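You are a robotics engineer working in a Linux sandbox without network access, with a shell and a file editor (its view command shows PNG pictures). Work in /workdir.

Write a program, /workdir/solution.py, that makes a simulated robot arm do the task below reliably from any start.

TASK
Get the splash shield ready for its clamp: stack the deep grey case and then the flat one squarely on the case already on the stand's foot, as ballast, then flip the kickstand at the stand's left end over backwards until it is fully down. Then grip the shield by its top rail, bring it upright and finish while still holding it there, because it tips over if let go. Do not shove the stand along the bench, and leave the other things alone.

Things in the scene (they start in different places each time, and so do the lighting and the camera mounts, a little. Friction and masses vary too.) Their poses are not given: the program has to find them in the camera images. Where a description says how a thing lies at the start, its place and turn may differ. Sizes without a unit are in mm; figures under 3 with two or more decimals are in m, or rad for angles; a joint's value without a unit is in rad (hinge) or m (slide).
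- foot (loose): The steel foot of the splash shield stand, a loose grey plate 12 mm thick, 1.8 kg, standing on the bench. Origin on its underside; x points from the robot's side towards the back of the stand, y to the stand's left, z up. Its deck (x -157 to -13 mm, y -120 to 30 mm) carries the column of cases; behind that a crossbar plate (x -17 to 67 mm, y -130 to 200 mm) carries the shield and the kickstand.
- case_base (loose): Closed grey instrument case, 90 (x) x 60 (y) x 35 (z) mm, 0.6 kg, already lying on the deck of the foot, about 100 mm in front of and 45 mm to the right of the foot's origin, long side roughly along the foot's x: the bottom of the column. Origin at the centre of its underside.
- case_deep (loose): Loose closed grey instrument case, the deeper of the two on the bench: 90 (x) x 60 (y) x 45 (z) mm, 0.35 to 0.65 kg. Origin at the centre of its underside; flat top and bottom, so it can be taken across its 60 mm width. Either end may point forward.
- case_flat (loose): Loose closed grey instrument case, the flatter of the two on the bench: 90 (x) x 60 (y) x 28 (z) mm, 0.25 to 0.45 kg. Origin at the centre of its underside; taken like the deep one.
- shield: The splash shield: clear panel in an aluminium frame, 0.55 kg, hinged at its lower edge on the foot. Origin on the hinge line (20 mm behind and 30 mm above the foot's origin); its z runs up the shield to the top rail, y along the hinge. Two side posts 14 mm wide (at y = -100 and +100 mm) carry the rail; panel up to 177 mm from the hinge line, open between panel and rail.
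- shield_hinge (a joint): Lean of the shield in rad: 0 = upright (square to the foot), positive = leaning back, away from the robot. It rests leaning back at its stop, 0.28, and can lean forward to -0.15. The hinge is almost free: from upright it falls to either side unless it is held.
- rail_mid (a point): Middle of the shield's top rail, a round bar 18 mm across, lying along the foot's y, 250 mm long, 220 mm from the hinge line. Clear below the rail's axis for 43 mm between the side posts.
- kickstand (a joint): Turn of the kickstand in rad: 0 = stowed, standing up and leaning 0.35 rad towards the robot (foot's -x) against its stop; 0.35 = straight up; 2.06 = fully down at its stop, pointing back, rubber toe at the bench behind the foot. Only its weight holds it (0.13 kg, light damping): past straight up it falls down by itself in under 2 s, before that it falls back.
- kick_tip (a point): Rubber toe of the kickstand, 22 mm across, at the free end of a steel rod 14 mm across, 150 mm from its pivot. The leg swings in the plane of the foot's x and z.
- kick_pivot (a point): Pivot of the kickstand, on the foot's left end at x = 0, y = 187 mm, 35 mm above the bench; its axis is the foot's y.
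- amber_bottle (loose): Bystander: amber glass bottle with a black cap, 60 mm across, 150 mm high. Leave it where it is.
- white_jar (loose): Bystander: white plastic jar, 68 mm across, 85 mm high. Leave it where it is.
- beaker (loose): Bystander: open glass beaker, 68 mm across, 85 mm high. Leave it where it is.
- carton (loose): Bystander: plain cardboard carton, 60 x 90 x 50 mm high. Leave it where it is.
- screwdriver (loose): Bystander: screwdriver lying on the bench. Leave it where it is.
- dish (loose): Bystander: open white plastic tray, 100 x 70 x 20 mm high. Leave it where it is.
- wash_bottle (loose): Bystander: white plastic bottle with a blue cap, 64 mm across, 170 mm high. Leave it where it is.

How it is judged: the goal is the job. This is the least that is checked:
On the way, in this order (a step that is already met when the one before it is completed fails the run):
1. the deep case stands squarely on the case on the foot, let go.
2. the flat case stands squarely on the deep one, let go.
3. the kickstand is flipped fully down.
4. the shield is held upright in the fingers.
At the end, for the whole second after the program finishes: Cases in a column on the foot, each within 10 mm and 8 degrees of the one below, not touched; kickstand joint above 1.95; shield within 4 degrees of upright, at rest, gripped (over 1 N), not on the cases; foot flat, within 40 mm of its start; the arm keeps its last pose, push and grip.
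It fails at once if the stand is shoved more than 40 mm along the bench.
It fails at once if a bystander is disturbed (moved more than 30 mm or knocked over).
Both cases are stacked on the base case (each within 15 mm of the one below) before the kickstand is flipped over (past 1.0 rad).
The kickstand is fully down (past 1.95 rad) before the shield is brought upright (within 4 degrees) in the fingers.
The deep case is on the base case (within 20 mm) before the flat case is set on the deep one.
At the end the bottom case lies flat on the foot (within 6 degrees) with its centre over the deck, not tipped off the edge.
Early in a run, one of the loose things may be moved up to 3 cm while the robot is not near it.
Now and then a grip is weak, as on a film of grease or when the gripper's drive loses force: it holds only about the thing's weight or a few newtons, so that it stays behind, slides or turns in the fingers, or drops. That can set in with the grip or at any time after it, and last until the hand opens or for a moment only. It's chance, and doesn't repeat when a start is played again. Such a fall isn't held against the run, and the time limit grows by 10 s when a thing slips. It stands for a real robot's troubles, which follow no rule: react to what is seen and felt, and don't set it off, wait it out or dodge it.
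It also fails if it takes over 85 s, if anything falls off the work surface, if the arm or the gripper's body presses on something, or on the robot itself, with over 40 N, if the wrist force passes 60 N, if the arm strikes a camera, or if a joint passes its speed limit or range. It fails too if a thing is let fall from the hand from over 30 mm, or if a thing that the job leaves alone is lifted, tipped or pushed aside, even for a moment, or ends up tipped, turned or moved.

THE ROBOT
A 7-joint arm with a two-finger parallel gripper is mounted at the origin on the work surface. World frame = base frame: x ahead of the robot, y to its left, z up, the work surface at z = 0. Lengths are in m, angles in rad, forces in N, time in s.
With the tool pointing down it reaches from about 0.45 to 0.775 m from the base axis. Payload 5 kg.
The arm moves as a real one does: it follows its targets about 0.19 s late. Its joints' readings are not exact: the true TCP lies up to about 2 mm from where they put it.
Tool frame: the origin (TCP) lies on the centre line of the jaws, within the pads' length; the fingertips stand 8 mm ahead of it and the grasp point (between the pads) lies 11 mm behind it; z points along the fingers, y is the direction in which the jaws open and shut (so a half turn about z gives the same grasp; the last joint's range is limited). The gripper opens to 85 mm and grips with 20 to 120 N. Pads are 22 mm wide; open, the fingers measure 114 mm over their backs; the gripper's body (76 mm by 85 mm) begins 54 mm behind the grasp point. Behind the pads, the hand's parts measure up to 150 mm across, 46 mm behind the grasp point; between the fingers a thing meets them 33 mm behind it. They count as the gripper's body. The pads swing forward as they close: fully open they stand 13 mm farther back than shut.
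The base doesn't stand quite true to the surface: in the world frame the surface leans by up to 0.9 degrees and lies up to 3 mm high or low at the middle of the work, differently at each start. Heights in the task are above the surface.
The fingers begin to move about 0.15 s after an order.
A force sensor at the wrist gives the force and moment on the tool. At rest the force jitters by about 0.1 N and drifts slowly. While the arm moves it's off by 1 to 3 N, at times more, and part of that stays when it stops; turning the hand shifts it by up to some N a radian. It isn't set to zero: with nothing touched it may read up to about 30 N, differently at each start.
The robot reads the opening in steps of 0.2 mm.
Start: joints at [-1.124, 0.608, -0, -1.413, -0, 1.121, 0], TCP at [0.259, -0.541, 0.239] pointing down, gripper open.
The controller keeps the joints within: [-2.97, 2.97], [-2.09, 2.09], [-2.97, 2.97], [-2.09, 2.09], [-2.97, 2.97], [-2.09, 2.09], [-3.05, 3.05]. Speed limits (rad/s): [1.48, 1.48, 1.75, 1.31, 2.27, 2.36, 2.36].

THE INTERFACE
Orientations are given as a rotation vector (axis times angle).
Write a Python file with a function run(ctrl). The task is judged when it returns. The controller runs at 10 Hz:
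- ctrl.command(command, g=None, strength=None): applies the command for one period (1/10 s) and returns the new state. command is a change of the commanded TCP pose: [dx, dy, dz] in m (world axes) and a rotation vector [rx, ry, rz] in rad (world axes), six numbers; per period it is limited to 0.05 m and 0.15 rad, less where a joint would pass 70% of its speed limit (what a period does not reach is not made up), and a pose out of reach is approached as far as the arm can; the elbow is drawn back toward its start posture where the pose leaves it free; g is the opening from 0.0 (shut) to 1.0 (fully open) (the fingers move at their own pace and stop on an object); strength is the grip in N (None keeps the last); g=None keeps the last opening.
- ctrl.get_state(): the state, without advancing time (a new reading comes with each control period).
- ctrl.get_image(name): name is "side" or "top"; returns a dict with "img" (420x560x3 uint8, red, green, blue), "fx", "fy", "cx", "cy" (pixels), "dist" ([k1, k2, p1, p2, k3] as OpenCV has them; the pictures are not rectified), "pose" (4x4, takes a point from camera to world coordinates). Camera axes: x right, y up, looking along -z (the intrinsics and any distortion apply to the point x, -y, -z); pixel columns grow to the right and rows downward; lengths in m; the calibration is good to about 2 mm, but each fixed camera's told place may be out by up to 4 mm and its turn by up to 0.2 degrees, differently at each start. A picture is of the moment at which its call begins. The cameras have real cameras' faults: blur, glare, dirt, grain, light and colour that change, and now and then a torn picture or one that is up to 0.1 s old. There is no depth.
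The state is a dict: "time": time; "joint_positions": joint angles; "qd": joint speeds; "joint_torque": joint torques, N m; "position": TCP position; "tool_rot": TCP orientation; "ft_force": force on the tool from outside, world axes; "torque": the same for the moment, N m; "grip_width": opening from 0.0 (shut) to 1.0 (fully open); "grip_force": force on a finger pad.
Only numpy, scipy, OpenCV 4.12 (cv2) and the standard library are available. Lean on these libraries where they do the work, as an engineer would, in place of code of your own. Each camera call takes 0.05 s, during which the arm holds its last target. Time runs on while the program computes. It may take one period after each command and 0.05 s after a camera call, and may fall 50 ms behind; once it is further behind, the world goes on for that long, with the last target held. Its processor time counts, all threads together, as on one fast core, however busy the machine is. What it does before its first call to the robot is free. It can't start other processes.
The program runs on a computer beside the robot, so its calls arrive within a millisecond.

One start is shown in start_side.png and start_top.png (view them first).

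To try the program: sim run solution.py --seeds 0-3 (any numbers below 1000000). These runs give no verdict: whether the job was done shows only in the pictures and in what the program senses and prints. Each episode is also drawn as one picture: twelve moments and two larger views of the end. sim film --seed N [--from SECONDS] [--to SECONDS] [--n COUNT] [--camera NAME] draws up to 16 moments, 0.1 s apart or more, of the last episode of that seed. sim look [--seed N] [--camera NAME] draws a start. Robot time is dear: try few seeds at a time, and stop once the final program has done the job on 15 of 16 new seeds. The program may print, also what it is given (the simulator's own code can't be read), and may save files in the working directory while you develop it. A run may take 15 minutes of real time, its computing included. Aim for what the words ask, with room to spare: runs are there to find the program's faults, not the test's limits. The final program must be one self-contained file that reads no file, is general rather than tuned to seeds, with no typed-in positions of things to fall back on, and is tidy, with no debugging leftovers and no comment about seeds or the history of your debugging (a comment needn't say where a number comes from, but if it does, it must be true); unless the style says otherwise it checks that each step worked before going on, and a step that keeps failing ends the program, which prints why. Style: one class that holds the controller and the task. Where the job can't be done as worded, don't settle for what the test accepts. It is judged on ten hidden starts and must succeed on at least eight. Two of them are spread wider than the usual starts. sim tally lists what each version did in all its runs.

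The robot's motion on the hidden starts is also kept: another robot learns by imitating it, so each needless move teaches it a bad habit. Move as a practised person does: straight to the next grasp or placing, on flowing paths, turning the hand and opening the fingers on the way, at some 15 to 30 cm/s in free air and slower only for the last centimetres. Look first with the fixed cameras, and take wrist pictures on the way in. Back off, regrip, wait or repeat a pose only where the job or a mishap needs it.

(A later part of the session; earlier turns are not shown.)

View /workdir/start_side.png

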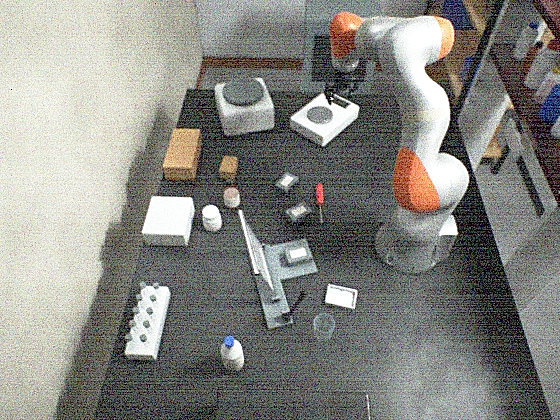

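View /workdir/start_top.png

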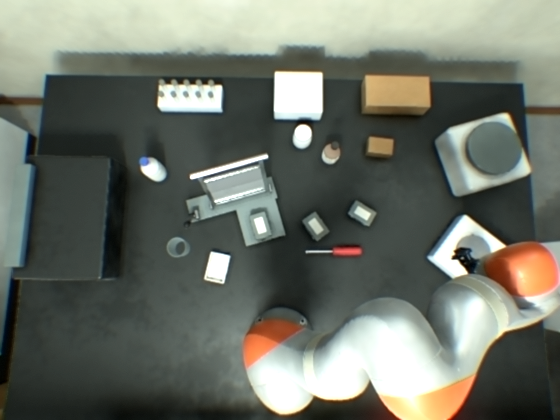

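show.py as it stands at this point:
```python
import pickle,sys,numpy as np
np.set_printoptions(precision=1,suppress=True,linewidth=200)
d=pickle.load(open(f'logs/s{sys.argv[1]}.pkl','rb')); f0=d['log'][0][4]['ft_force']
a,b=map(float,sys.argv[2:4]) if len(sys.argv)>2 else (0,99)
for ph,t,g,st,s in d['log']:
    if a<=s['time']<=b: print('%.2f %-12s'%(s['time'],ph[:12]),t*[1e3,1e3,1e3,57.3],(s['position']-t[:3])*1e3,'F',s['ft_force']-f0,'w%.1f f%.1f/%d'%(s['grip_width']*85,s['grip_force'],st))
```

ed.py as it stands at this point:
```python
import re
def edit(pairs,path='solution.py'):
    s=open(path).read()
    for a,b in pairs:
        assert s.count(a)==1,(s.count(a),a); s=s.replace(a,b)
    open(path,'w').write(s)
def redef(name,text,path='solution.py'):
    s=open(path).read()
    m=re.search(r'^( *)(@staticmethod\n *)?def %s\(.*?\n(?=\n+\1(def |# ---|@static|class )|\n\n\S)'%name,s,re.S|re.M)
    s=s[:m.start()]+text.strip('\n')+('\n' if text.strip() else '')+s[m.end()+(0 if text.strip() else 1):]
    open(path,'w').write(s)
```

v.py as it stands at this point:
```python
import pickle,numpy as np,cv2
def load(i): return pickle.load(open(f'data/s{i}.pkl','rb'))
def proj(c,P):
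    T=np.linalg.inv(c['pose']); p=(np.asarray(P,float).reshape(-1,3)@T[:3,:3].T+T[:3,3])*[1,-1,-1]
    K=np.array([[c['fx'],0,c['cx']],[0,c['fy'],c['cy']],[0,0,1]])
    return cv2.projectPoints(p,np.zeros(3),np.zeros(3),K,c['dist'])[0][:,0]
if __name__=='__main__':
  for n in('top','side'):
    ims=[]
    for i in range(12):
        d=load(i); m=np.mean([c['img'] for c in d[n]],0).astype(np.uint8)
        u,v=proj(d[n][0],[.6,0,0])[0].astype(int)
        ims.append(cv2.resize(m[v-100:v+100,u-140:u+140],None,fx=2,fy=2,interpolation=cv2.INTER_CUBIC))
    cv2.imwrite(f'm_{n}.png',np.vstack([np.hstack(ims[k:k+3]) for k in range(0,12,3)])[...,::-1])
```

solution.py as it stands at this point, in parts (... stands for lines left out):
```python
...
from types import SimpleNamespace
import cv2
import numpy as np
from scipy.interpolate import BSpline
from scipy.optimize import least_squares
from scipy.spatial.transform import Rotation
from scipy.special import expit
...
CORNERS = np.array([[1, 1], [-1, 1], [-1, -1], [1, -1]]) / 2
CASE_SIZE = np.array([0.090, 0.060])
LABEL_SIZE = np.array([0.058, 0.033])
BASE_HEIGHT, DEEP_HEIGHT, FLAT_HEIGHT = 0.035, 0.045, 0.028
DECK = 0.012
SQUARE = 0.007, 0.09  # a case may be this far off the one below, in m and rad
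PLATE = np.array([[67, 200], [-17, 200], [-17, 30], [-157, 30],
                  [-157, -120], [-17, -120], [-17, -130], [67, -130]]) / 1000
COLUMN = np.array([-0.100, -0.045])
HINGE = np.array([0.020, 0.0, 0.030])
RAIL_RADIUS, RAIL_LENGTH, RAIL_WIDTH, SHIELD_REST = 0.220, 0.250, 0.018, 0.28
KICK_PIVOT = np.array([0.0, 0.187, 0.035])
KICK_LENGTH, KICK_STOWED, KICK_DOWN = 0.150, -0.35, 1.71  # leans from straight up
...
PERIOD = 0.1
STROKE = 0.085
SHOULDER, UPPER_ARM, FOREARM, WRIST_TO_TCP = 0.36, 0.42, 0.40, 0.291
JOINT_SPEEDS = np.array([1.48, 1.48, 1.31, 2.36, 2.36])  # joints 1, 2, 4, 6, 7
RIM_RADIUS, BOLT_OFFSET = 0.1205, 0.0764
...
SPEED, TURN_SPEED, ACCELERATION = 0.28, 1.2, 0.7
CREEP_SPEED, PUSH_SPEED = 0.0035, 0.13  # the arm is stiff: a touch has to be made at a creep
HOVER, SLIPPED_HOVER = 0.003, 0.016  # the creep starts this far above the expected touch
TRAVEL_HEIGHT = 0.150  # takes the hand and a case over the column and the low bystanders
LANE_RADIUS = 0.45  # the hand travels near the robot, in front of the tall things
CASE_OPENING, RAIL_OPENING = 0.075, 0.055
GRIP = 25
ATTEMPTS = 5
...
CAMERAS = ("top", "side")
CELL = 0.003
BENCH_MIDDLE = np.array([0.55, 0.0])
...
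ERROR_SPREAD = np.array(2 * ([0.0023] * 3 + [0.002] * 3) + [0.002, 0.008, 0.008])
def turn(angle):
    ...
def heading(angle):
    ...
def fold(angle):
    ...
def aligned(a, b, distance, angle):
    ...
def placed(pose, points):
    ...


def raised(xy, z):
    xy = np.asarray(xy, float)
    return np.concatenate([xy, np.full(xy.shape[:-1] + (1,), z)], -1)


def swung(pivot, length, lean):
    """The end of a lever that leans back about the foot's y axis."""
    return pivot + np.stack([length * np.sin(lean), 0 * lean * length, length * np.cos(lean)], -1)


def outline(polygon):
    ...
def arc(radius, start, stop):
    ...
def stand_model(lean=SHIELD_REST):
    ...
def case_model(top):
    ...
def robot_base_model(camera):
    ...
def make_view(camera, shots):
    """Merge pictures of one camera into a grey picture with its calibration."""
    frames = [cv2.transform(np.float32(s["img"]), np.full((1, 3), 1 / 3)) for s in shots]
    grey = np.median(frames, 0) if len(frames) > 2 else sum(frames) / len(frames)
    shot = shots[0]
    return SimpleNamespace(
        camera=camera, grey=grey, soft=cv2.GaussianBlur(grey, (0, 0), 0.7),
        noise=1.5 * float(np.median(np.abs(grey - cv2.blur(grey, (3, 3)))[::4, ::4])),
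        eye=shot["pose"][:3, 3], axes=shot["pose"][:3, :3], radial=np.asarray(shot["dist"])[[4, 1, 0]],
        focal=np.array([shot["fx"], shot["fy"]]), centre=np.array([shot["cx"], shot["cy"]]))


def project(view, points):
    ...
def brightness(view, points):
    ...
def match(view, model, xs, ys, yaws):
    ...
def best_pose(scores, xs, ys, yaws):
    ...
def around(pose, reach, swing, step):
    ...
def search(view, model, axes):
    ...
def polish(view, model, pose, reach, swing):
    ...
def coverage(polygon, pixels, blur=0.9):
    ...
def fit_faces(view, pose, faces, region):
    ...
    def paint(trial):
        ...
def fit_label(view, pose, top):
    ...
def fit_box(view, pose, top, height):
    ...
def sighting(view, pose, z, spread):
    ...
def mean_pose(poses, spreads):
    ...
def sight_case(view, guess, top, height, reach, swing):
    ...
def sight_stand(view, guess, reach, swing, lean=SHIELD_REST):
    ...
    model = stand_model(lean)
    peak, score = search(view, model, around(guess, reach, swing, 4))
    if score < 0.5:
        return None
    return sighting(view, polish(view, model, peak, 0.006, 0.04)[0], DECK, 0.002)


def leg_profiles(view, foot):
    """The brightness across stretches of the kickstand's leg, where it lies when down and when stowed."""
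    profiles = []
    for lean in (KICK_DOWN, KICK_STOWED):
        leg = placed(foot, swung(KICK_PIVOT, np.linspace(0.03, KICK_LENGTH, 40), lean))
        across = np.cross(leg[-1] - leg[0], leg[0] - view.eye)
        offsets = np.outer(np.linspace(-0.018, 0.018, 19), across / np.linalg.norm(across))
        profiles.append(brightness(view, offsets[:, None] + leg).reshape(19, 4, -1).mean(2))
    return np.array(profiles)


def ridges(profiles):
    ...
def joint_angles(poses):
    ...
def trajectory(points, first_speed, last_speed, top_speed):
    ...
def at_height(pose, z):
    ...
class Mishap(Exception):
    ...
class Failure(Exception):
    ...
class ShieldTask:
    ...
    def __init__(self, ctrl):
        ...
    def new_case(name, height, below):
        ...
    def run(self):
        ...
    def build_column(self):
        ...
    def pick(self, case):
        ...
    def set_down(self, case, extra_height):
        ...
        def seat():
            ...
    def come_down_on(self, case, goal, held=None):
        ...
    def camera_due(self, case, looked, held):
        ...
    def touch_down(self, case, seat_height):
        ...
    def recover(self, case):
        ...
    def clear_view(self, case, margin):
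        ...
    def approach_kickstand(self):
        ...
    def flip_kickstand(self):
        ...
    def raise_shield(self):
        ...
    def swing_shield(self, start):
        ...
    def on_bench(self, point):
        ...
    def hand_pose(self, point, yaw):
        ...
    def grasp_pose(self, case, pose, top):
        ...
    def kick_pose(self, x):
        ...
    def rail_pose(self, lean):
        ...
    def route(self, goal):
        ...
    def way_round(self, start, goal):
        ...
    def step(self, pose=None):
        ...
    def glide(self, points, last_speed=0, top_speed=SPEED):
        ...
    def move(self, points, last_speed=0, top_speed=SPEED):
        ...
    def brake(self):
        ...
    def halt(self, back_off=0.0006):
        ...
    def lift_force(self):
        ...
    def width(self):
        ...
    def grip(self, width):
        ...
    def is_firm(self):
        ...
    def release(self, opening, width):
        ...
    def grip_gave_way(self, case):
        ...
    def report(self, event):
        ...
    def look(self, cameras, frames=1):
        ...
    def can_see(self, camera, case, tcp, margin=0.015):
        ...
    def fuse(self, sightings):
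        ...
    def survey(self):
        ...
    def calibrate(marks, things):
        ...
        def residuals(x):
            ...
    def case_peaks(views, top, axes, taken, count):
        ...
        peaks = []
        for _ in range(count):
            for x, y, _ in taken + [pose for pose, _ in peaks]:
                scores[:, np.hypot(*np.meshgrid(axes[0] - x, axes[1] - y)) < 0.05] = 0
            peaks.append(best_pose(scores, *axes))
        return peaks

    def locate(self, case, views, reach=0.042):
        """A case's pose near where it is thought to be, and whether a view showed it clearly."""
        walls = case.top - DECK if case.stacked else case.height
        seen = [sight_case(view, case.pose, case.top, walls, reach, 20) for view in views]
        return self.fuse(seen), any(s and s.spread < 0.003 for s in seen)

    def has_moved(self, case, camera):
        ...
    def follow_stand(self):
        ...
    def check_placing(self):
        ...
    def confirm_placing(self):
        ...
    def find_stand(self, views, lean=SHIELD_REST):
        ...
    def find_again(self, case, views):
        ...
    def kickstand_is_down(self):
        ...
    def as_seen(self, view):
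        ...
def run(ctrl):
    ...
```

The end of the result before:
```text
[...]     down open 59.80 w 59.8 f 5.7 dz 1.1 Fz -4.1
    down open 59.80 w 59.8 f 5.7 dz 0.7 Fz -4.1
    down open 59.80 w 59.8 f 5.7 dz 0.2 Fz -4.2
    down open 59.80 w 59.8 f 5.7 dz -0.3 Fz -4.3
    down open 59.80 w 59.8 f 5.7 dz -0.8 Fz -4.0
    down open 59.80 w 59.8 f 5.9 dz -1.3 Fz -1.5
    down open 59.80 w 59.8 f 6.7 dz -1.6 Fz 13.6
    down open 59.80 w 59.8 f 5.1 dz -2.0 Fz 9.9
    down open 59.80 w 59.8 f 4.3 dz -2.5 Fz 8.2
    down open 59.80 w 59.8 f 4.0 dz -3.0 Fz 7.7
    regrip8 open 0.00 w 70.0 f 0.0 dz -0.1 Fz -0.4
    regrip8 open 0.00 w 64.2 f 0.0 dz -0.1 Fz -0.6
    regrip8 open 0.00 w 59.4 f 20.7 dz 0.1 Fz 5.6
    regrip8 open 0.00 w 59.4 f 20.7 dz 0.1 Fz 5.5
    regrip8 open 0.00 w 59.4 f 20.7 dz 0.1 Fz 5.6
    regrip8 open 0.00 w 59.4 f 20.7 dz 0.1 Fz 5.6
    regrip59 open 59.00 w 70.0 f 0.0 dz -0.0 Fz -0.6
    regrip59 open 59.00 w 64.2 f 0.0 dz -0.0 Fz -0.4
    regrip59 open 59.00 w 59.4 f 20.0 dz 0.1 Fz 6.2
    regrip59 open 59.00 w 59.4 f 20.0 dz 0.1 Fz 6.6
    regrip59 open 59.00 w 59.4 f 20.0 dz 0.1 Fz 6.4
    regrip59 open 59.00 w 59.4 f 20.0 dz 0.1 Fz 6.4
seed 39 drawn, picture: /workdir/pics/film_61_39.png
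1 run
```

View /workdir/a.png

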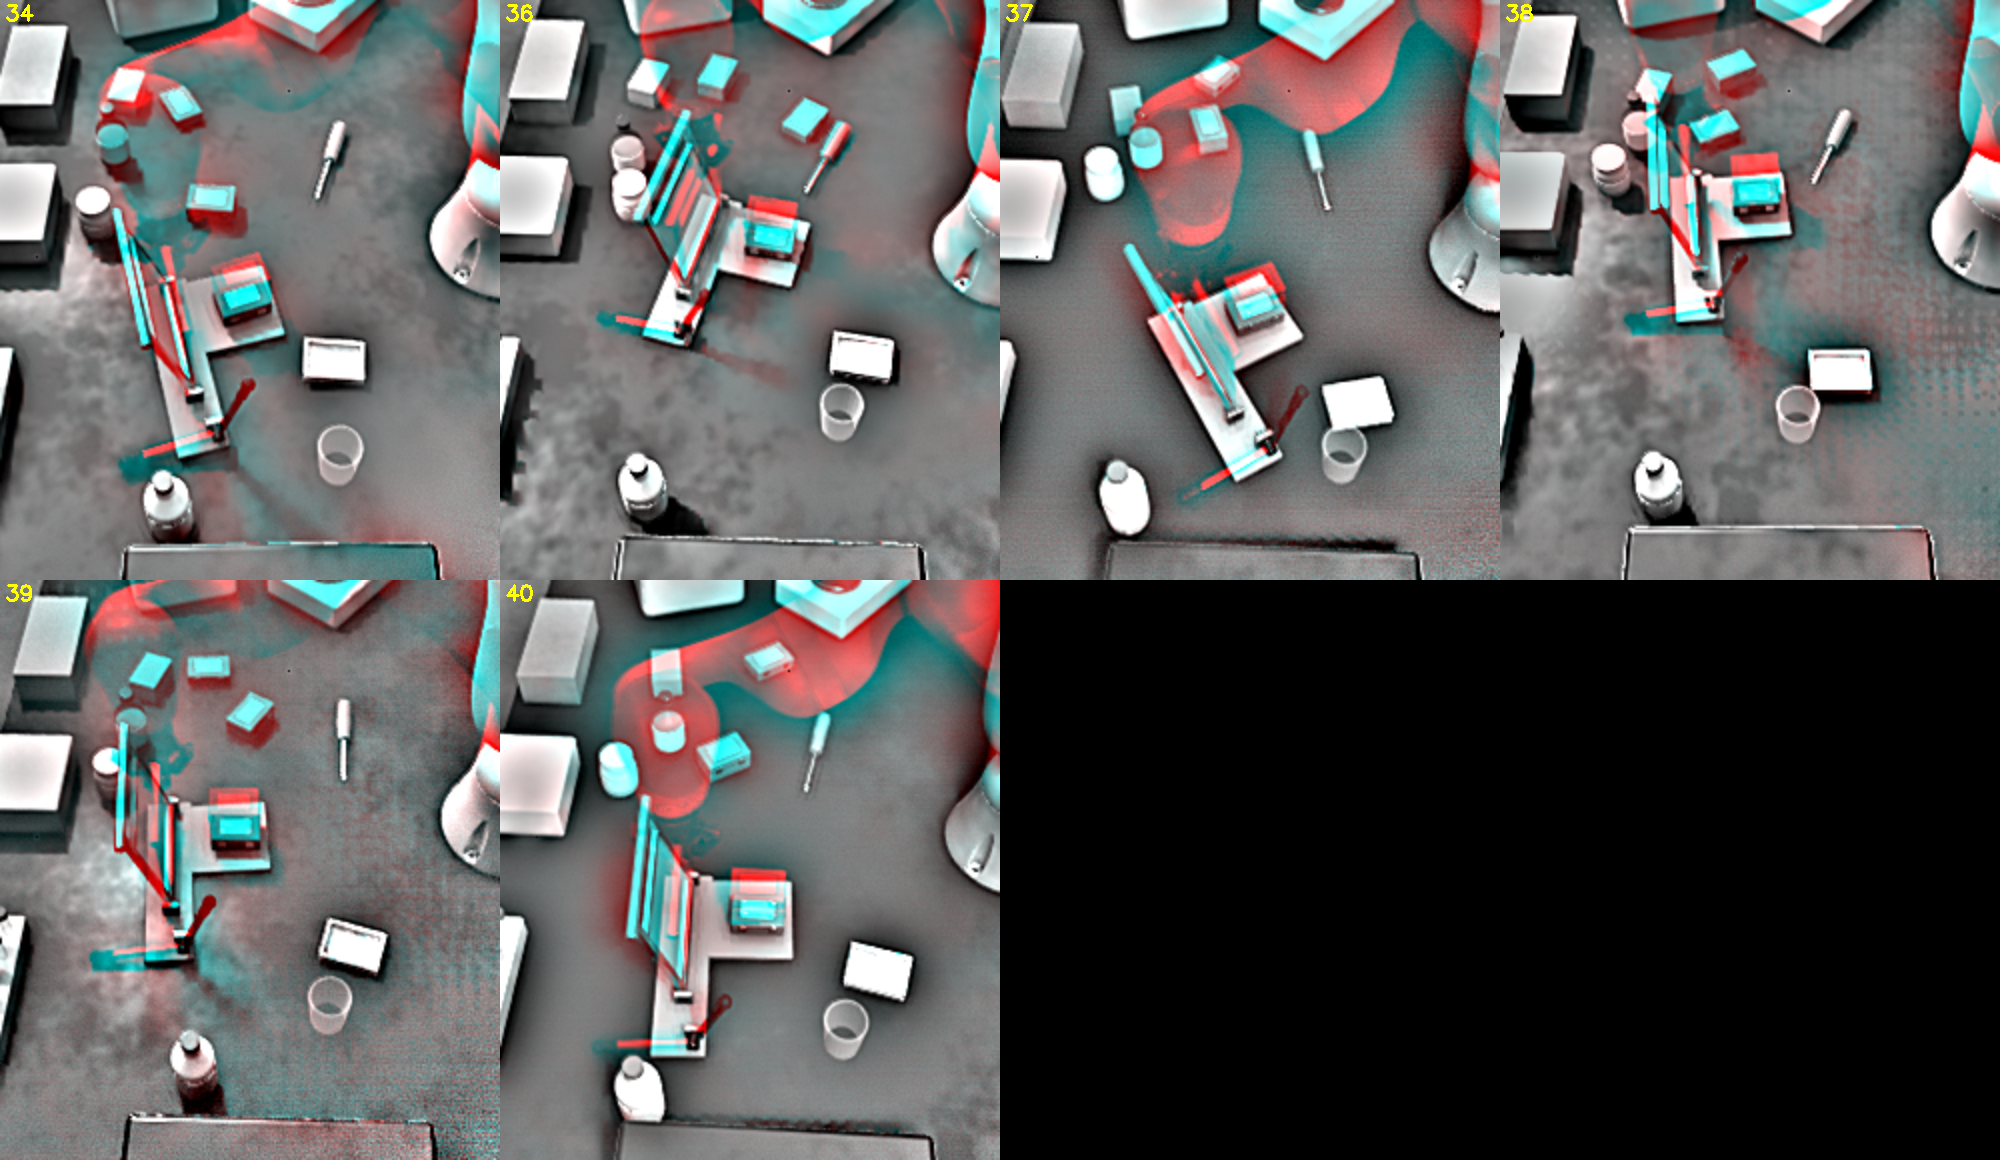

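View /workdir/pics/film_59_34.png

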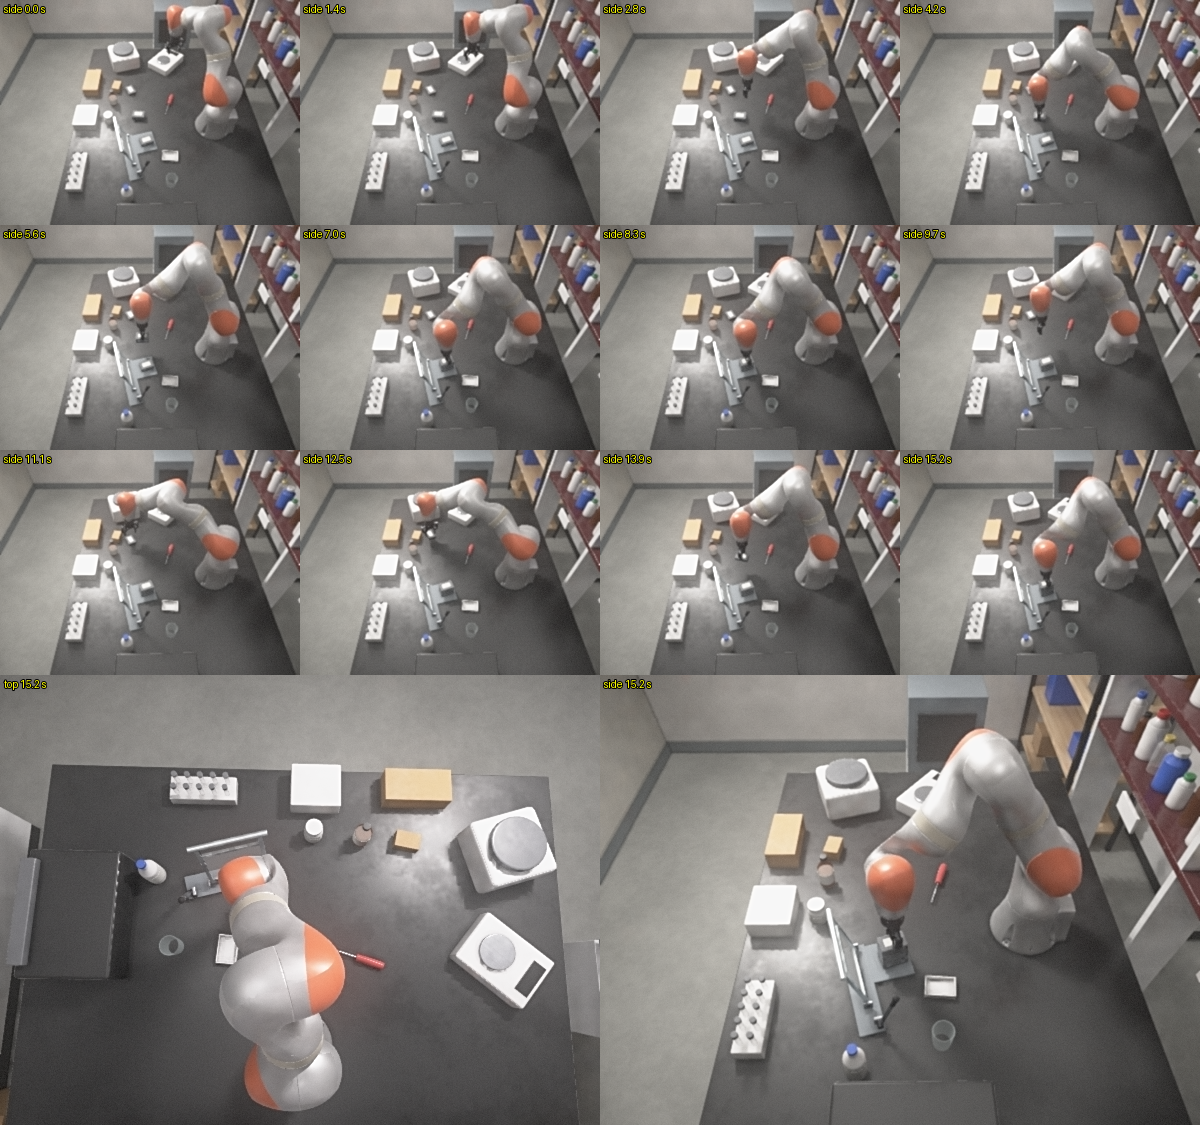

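```bash
cd /workdir; cat > diff2.py <<'E'
import sys,subprocess,numpy as np,cv2
out=[]
for seed in sys.argv[2:]:
    r=subprocess.run(f'sim film --seed {seed} --from 0 --to {sys.argv[1]} --n 2 --camera top',shell=True,capture_output=True,text=True).stdout
    a=cv2.imread(r.split()[-1]); g=a.mean(2).astype(np.uint8); w=a.shape[1]//2; h=w*3//4
    x,y=g[:h,:w],g[:h,w:]
    im=cv2.resize(np.dstack([x,x,y])[int(h*.15):int(h*.75),int(w*.2):int(w*.8)],(660,495)); cv2.putText(im,seed,(5,20),0,.7,(0,255,255),2); out.append(im)
out+=[out[0]*0]*(-len(out)%3)
cv2.imwrite('a.png',np.vstack([np.hstack(out[k:k+3]) for k in range(0,len(out),3)]))
E
python3 diff2.py 23 34 36 37 38 40
```

View /workdir/a.png

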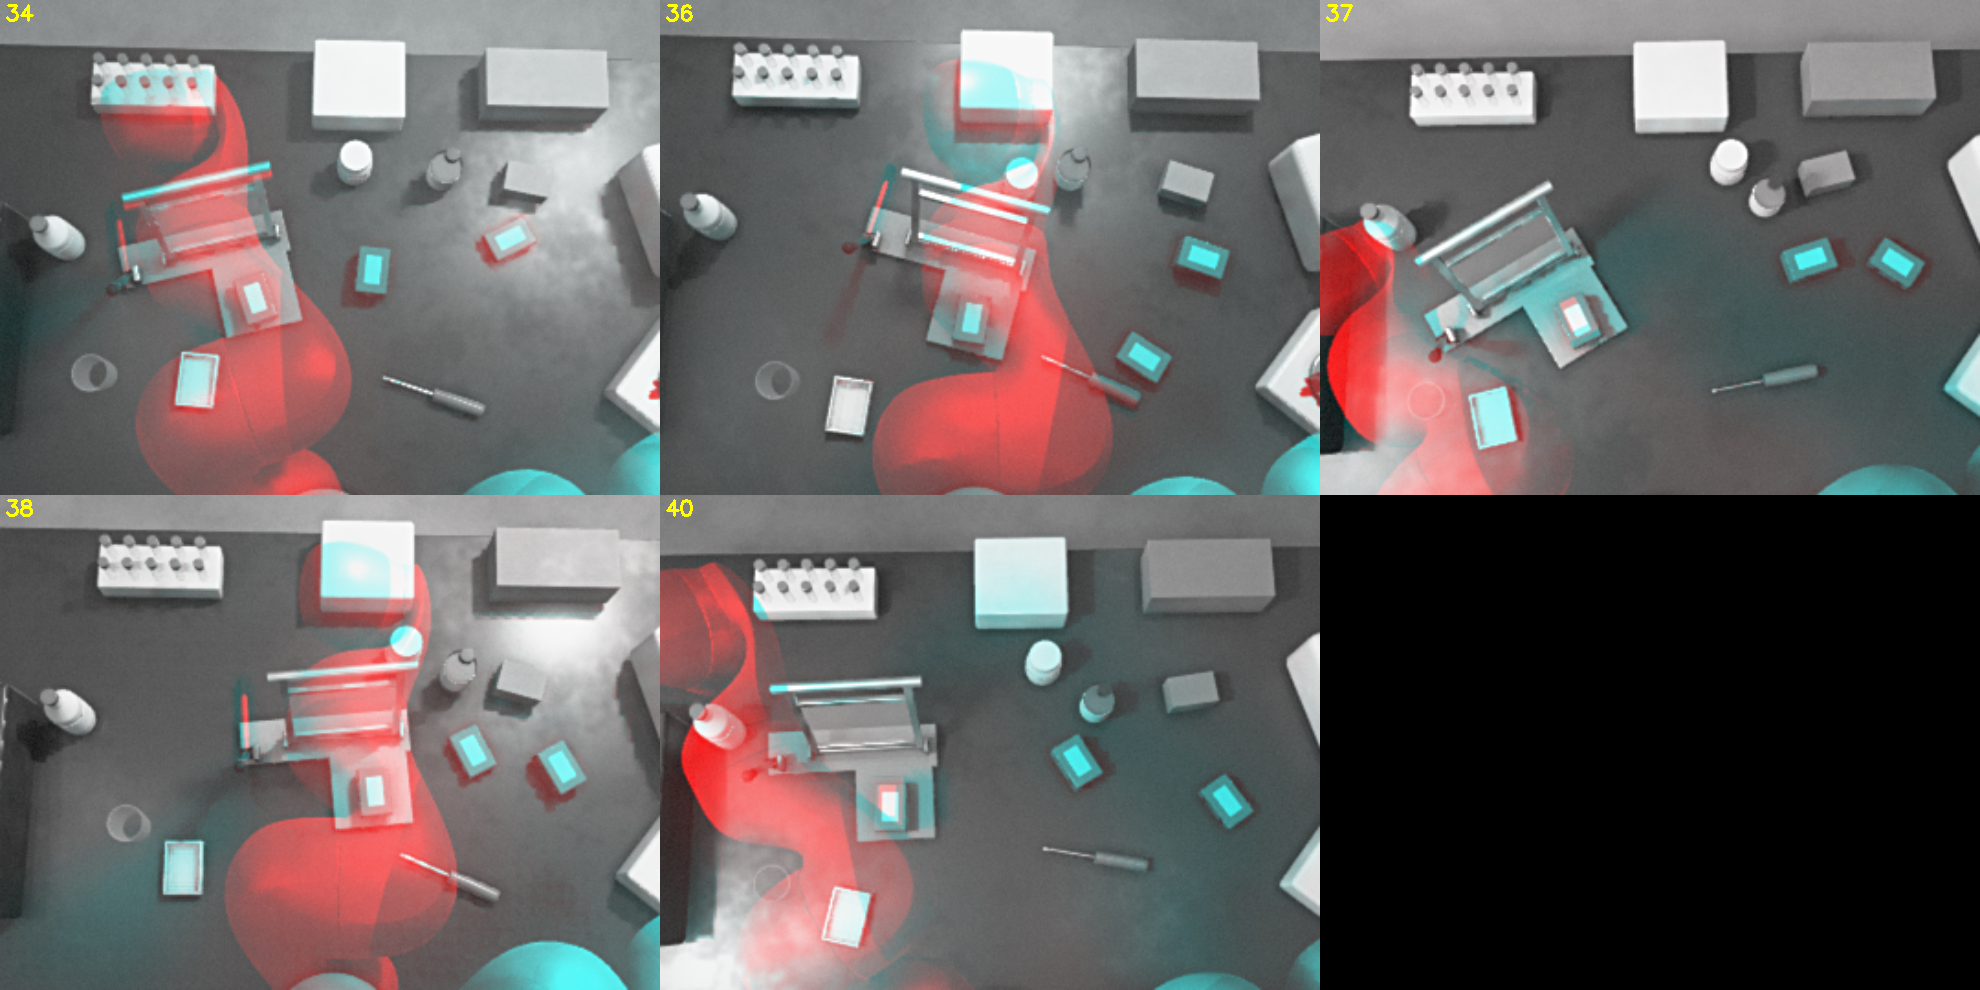

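```bash
cd /workdir; python3 show.py 36 2.5 4.2; sim film --seed 36 --from 2.6 --to 4.4 --n 4 --camera side; python3 - <<'E'
import cv2,numpy as np,glob,os,pickle
from solution import *
a=cv2.imread(max(glob.glob('pics/part*'),key=os.path.getmtime))
r=np.hstack([cv2.resize(a[y+100:y+230,x+280:x+380],None,fx=4,fy=4,interpolation=cv2.INTER_CUBIC) for y in(0,450) for x in(0,600)])
d=pickle.load(open('logs/s36.pkl','rb')); o=[]
g=np.mgrid[-100:100:.5,-100:100:.5].transpose(1,2,0)/-1e3+[.33,-.28]
tops=[x for x in d['imgs'] if x[1]=='top']; sides=[x for x in d['imgs'] if x[1]=='side']
for t,n,ph,s in (tops[0],tops[-1],sides[0],sides[-1]):
    o.append(cv2.remap(s['img'][...,::-1],np.float32(project(make_view(n,[s]),raised(g,.02))),None,cv2.INTER_CUBIC))
cv2.imwrite('a.png',np.vstack([r,np.hstack(o)]))
E
```

View /workdir/a.png

```text
2.52 pick         [ 555.6 -431.9  101.  -106.9] [-17.5  -4.2  32. ] F [0.5 0.4 0.3] w75.0 f0.0/25
2.67 pick         [ 556.4 -431.8   77.  -107. ] [-5.4 -1.2 32.6] F [ 0.8 -0.6  0.7] w75.0 f0.0/25
2.77 pick         [ 556.4 -431.8   54.1 -107. ] [-1.9 -0.7 38.3] F [-0.6  0.5  0.5] w75.0 f0.0/25
2.87 pick         [ 556.4 -431.8   37.7 -107. ] [-0.6 -0.5 34.3] F [-0.1  0.5 -0.4] w75.0 f0.0/25
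2.97 pick         [ 556.4 -431.8   27.9 -107. ] [-0.1 -0.2 25.4] F [ 0.4  0.5 -0.3] w75.0 f0.0/25
3.07 pick         [ 556.4 -431.8   24.6 -107. ] [-0.1 -0.1 14.6] F [ 0.2  0.2 -1.8] w75.0 f0.0/25
3.22 pick         [ 556.4 -431.8   24.6 -107. ] [-0.1  0.   3.7] F [-0.3  0.4 -1. ] w75.0 f0.0/25
3.32 pick         [ 556.4 -431.8   28.9 -107. ] [-0.1  0.1 -2.7] F [-0.2  0.3 -0.9] w69.2 f0.0/25
3.42 pick         [ 556.4 -431.8   28.9 -107. ] [-0.   0.  -1.8] F [-1.4  0.8 -5. ] w59.2 f29.6/25
3.52 grip         [ 556.4 -431.8   28.9 -107. ] [-0.1  0.1 -0.9] F [ 0.  -0.2 -4.4] w59.2 f29.6/25
3.62 set_down     [ 556.4 -431.8   32.4 -107. ] [-0.2  0.1 -3.8] F [-0.2  0.2 -5.3] w59.2 f29.6/25
3.72 set_down     [ 556.4 -431.8   42.7 -107. ] [ -0.2   0.1 -12. ] F [-0.1 -0.3 -6.2] w59.2 f29.6/25
3.82 set_down     [ 556.4 -431.8   59.9 -107. ] [ -0.2   0.2 -22.9] F [-0.4 -0.2 -6.8] w59.2 f29.6/25
3.92 set_down     [ 556.4 -431.8   82.9 -107. ] [ -0.2   0.2 -33.8] F [-0.   0.2 -6.3] w59.2 f29.6/25
4.02 set_down     [ 555.9 -430.9  101.6 -106.8] [  0.5  -0.7 -35. ] F [-0.3 -0.5 -4.6] w59.2 f29.6/25
4.12 set_down     [ 552.2 -425.3  116.6 -105.6] [  3.9  -5.8 -31.1] F [ 0.2 -0.9 -4. ] w59.2 f29.6/25
picture: /workdir/pics/part_7_36.png
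```

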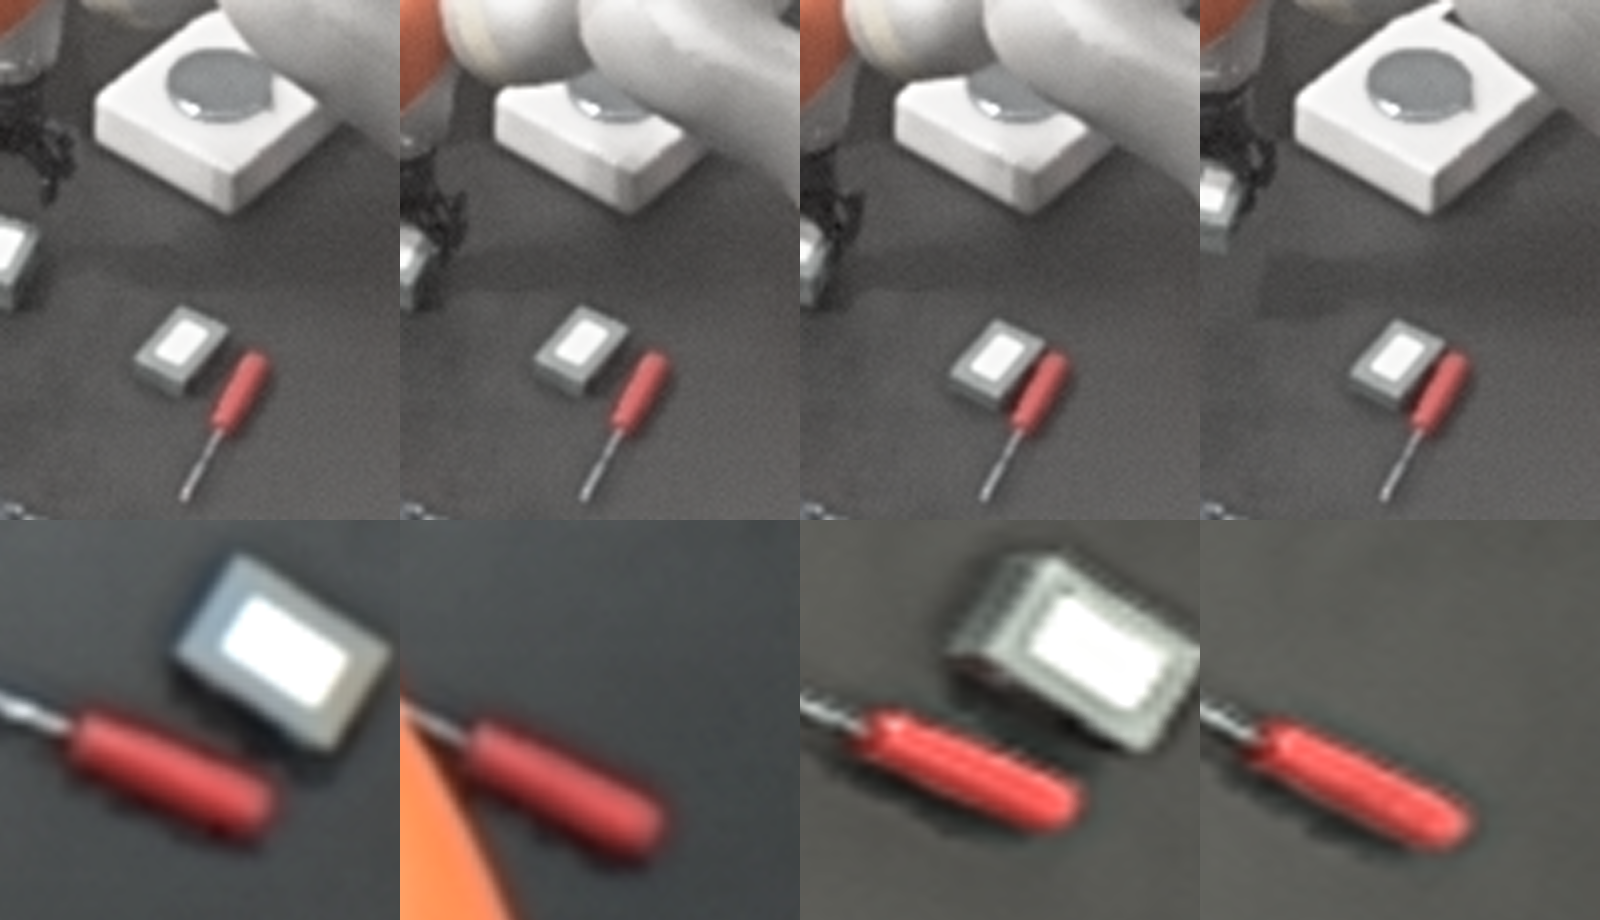

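```bash
cd /workdir; python3 - <<'E'
from ed import *
edit([('''        camera=camera, grey=grey, soft''','''        camera=camera, shots=shots, grey=grey, soft'''),
("def leg_profiles(",'''def stands_out(view, points):
    """Whether the picture at these world points is much brighter or redder than the bench nearby."""
    colour = cv2.GaussianBlur(np.mean([s["img"] for s in view.shots], 0, np.float32), (0, 0), 0.7)
    small = cv2.resize(np.uint8(colour), None, fx=0.25, fy=0.25, interpolation=cv2.INTER_AREA)
    excess = colour - cv2.resize(cv2.medianBlur(small, 17), view.grey.shape[::-1])
    excess = cv2.remap(excess, np.float32(project(view, points)), None, cv2.INTER_LINEAR)
    redness = excess[..., 0] - excess[..., 1:].min(2)
    nearby = np.ones((9, 9), np.uint8)
    return ((redness > np.maximum(0.45 * cv2.dilate(redness, nearby), 22))
            | (excess.min(2) > np.maximum(0.45 * cv2.dilate(excess.min(2), nearby), 35)))


def leg_profiles('''),
("    def locate(",'''    def map_clutter(self, views):
        """Points at fingertip height that both cameras show as taken by something other than a case."""
        grid = np.dstack(np.meshgrid(np.arange(0.25, 0.82, 0.002), np.arange(-0.62, 0.15, 0.002)))
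        taken = np.ones(grid.shape[:2], np.uint8)
        for view in views:
            shift = sighting(view, self.flat.pose, 0.016, 0).shift @ self.errors
            taken &= stands_out(view, raised(grid + shift, 0.016))
        for case in (self.base, self.deep, self.flat):
            taken &= box_distance(grid, case.pose, CASE_SIZE) > 0.014
        taken &= box_distance(grid, np.r_[placed(self.foot, PLATE[[2, 4]].mean(0)), self.foot[2]], [0.14, 0.15]) > 0.008
        taken = cv2.morphologyEx(taken, cv2.MORPH_OPEN, np.ones((4, 4), np.uint8))
        return grid[cv2.erode(taken, None) < taken]

    def locate('''),
("def swung(",'''def box_distance(points, pose, size):
    """How far 2D points lie outside a rectangle; negative inside it."""
    beyond = np.abs((points - pose[:2]) @ turn(pose[2])) - np.divide(size, 2)
    return np.linalg.norm(np.maximum(beyond, 0), axis=-1) + np.minimum(beyond.max(-1), 0)


def swung('''),
])
E
cat > t9.py <<'E'
from solution import *; import solution as S; from v import load; import sys,time,pickle
np.set_printoptions(precision=1,suppress=True,linewidth=200)
class C:
    def __init__(s,d): s.d=d; s.k={'top':0,'side':0}
    def get_state(s): return s.d['s']
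    def get_image(s,n): s.k[n]+=1; return s.d[n][(s.k[n]-1)%4]
ims=[];R=[];K=[]
for i in range(48):
    d=load(i); T=ShieldTask(C(d)); T.survey(); V=[make_view(n,d[n][:3]) for n in CAMERAS]
    t=time.time(); P=T.map_clutter(V); t=time.time()-t
    g=np.mgrid[0:275,0:275].transpose(1,2,0)*-.002+[.8,.02]
    im=cv2.remap(d['top'][0]['img'],np.float32(project(V[0],raised(g+sighting(V[0],T.flat.pose,.016,0).shift@T.errors,.016))),None,cv2.INTER_LINEAR)
    ij=np.rint((P-[.8,.02])/-.002).astype(int); ij=ij[((ij>=0)&(ij<275)).all(1)]; im[ij[:,0],ij[:,1]]=(0,255,0); ims.append(im)
    v=make_view('side',d['side'][2:4]); R.append(ridges(leg_profiles(v,T.as_seen(v)))*100)
    K.append(np.linalg.norm(placed(T.foot,[-.12,.187])))
print(t,np.array(R).T,np.sort(K)*100)
cv2.imwrite('a.png',np.vstack([np.hstack(ims[k:k+8]) for k in range(0,48,8)])[...,::-1])
d=pickle.load(open('logs/s37.pkl','rb'))
for t,n,ph,r in d['imgs']:
    if ph=='has_moved' and n=='top' and (5<t<6 or 14<t<15):
        top=.047 if t<6 else .092; s=sight_case(make_view(n,[r]),d['cases'][0],top,top-DECK,.042,20); print(t,s and (s.pose*1e3,s.spread))
E
python3 t9.py
```

View /workdir/a.png

```text
0.09296560287475586 [[ 0.3  0.5  0.4  0.6  1.5  3.   1.6  0.7  1.3  0.5  0.7  0.   0.4  0.1  1.   0.   1.8  3.2  0.1  0.5  0.3  2.8  0.1  0.7  1.3  1.6  0.5  0.3  4.3  0.3  2.1  0.2  0.6  2.5  0.   0.3  0.   1.1  0.3
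   0.7  0.6  0.9  1.6  0.8  0.4  0.1  4.1  0.6]
 [29.9 45.6  4.7 64.5 53.8 95.1 63.7 38.7 35.4 22.3 34.3 59.2 64.  13.8 65.8 78.3 59.7 48.9 40.7 70.7 38.7 31.9 31.  80.9  2.3 54.  85.8 19.5 39.3  4.7 46.8 47.7 20.6 27.8 60.2 52.  68.  29.7  9.5
  57.7 35.3 50.9 48.3 60.5 19.  54.5 53.9 37.5]] [42.  42.3 42.9 43.6 44.1 45.4 45.5 46.3 46.4 47.2 47.6 47.9 48.7 50.4 50.8 51.6 51.9 52.6 52.6 53.  53.3 53.4 53.7 53.8 53.8 54.4 54.6 55.3 55.4 56.  56.1 56.1 56.1 56.6 56.8 57.5 58.4 58.7 59.1
 59.1 59.4 59.6 59.7 60.9 61.4 61.6 61.9 65.6]
5.3167 (array([438. , 146.4, 492.6]), 0.002)
5.8167 (array([438.3, 144.9, 485.9]), 0.002)
14.6667 (array([451.4, 144.7, 418.3]), 0.002)
```

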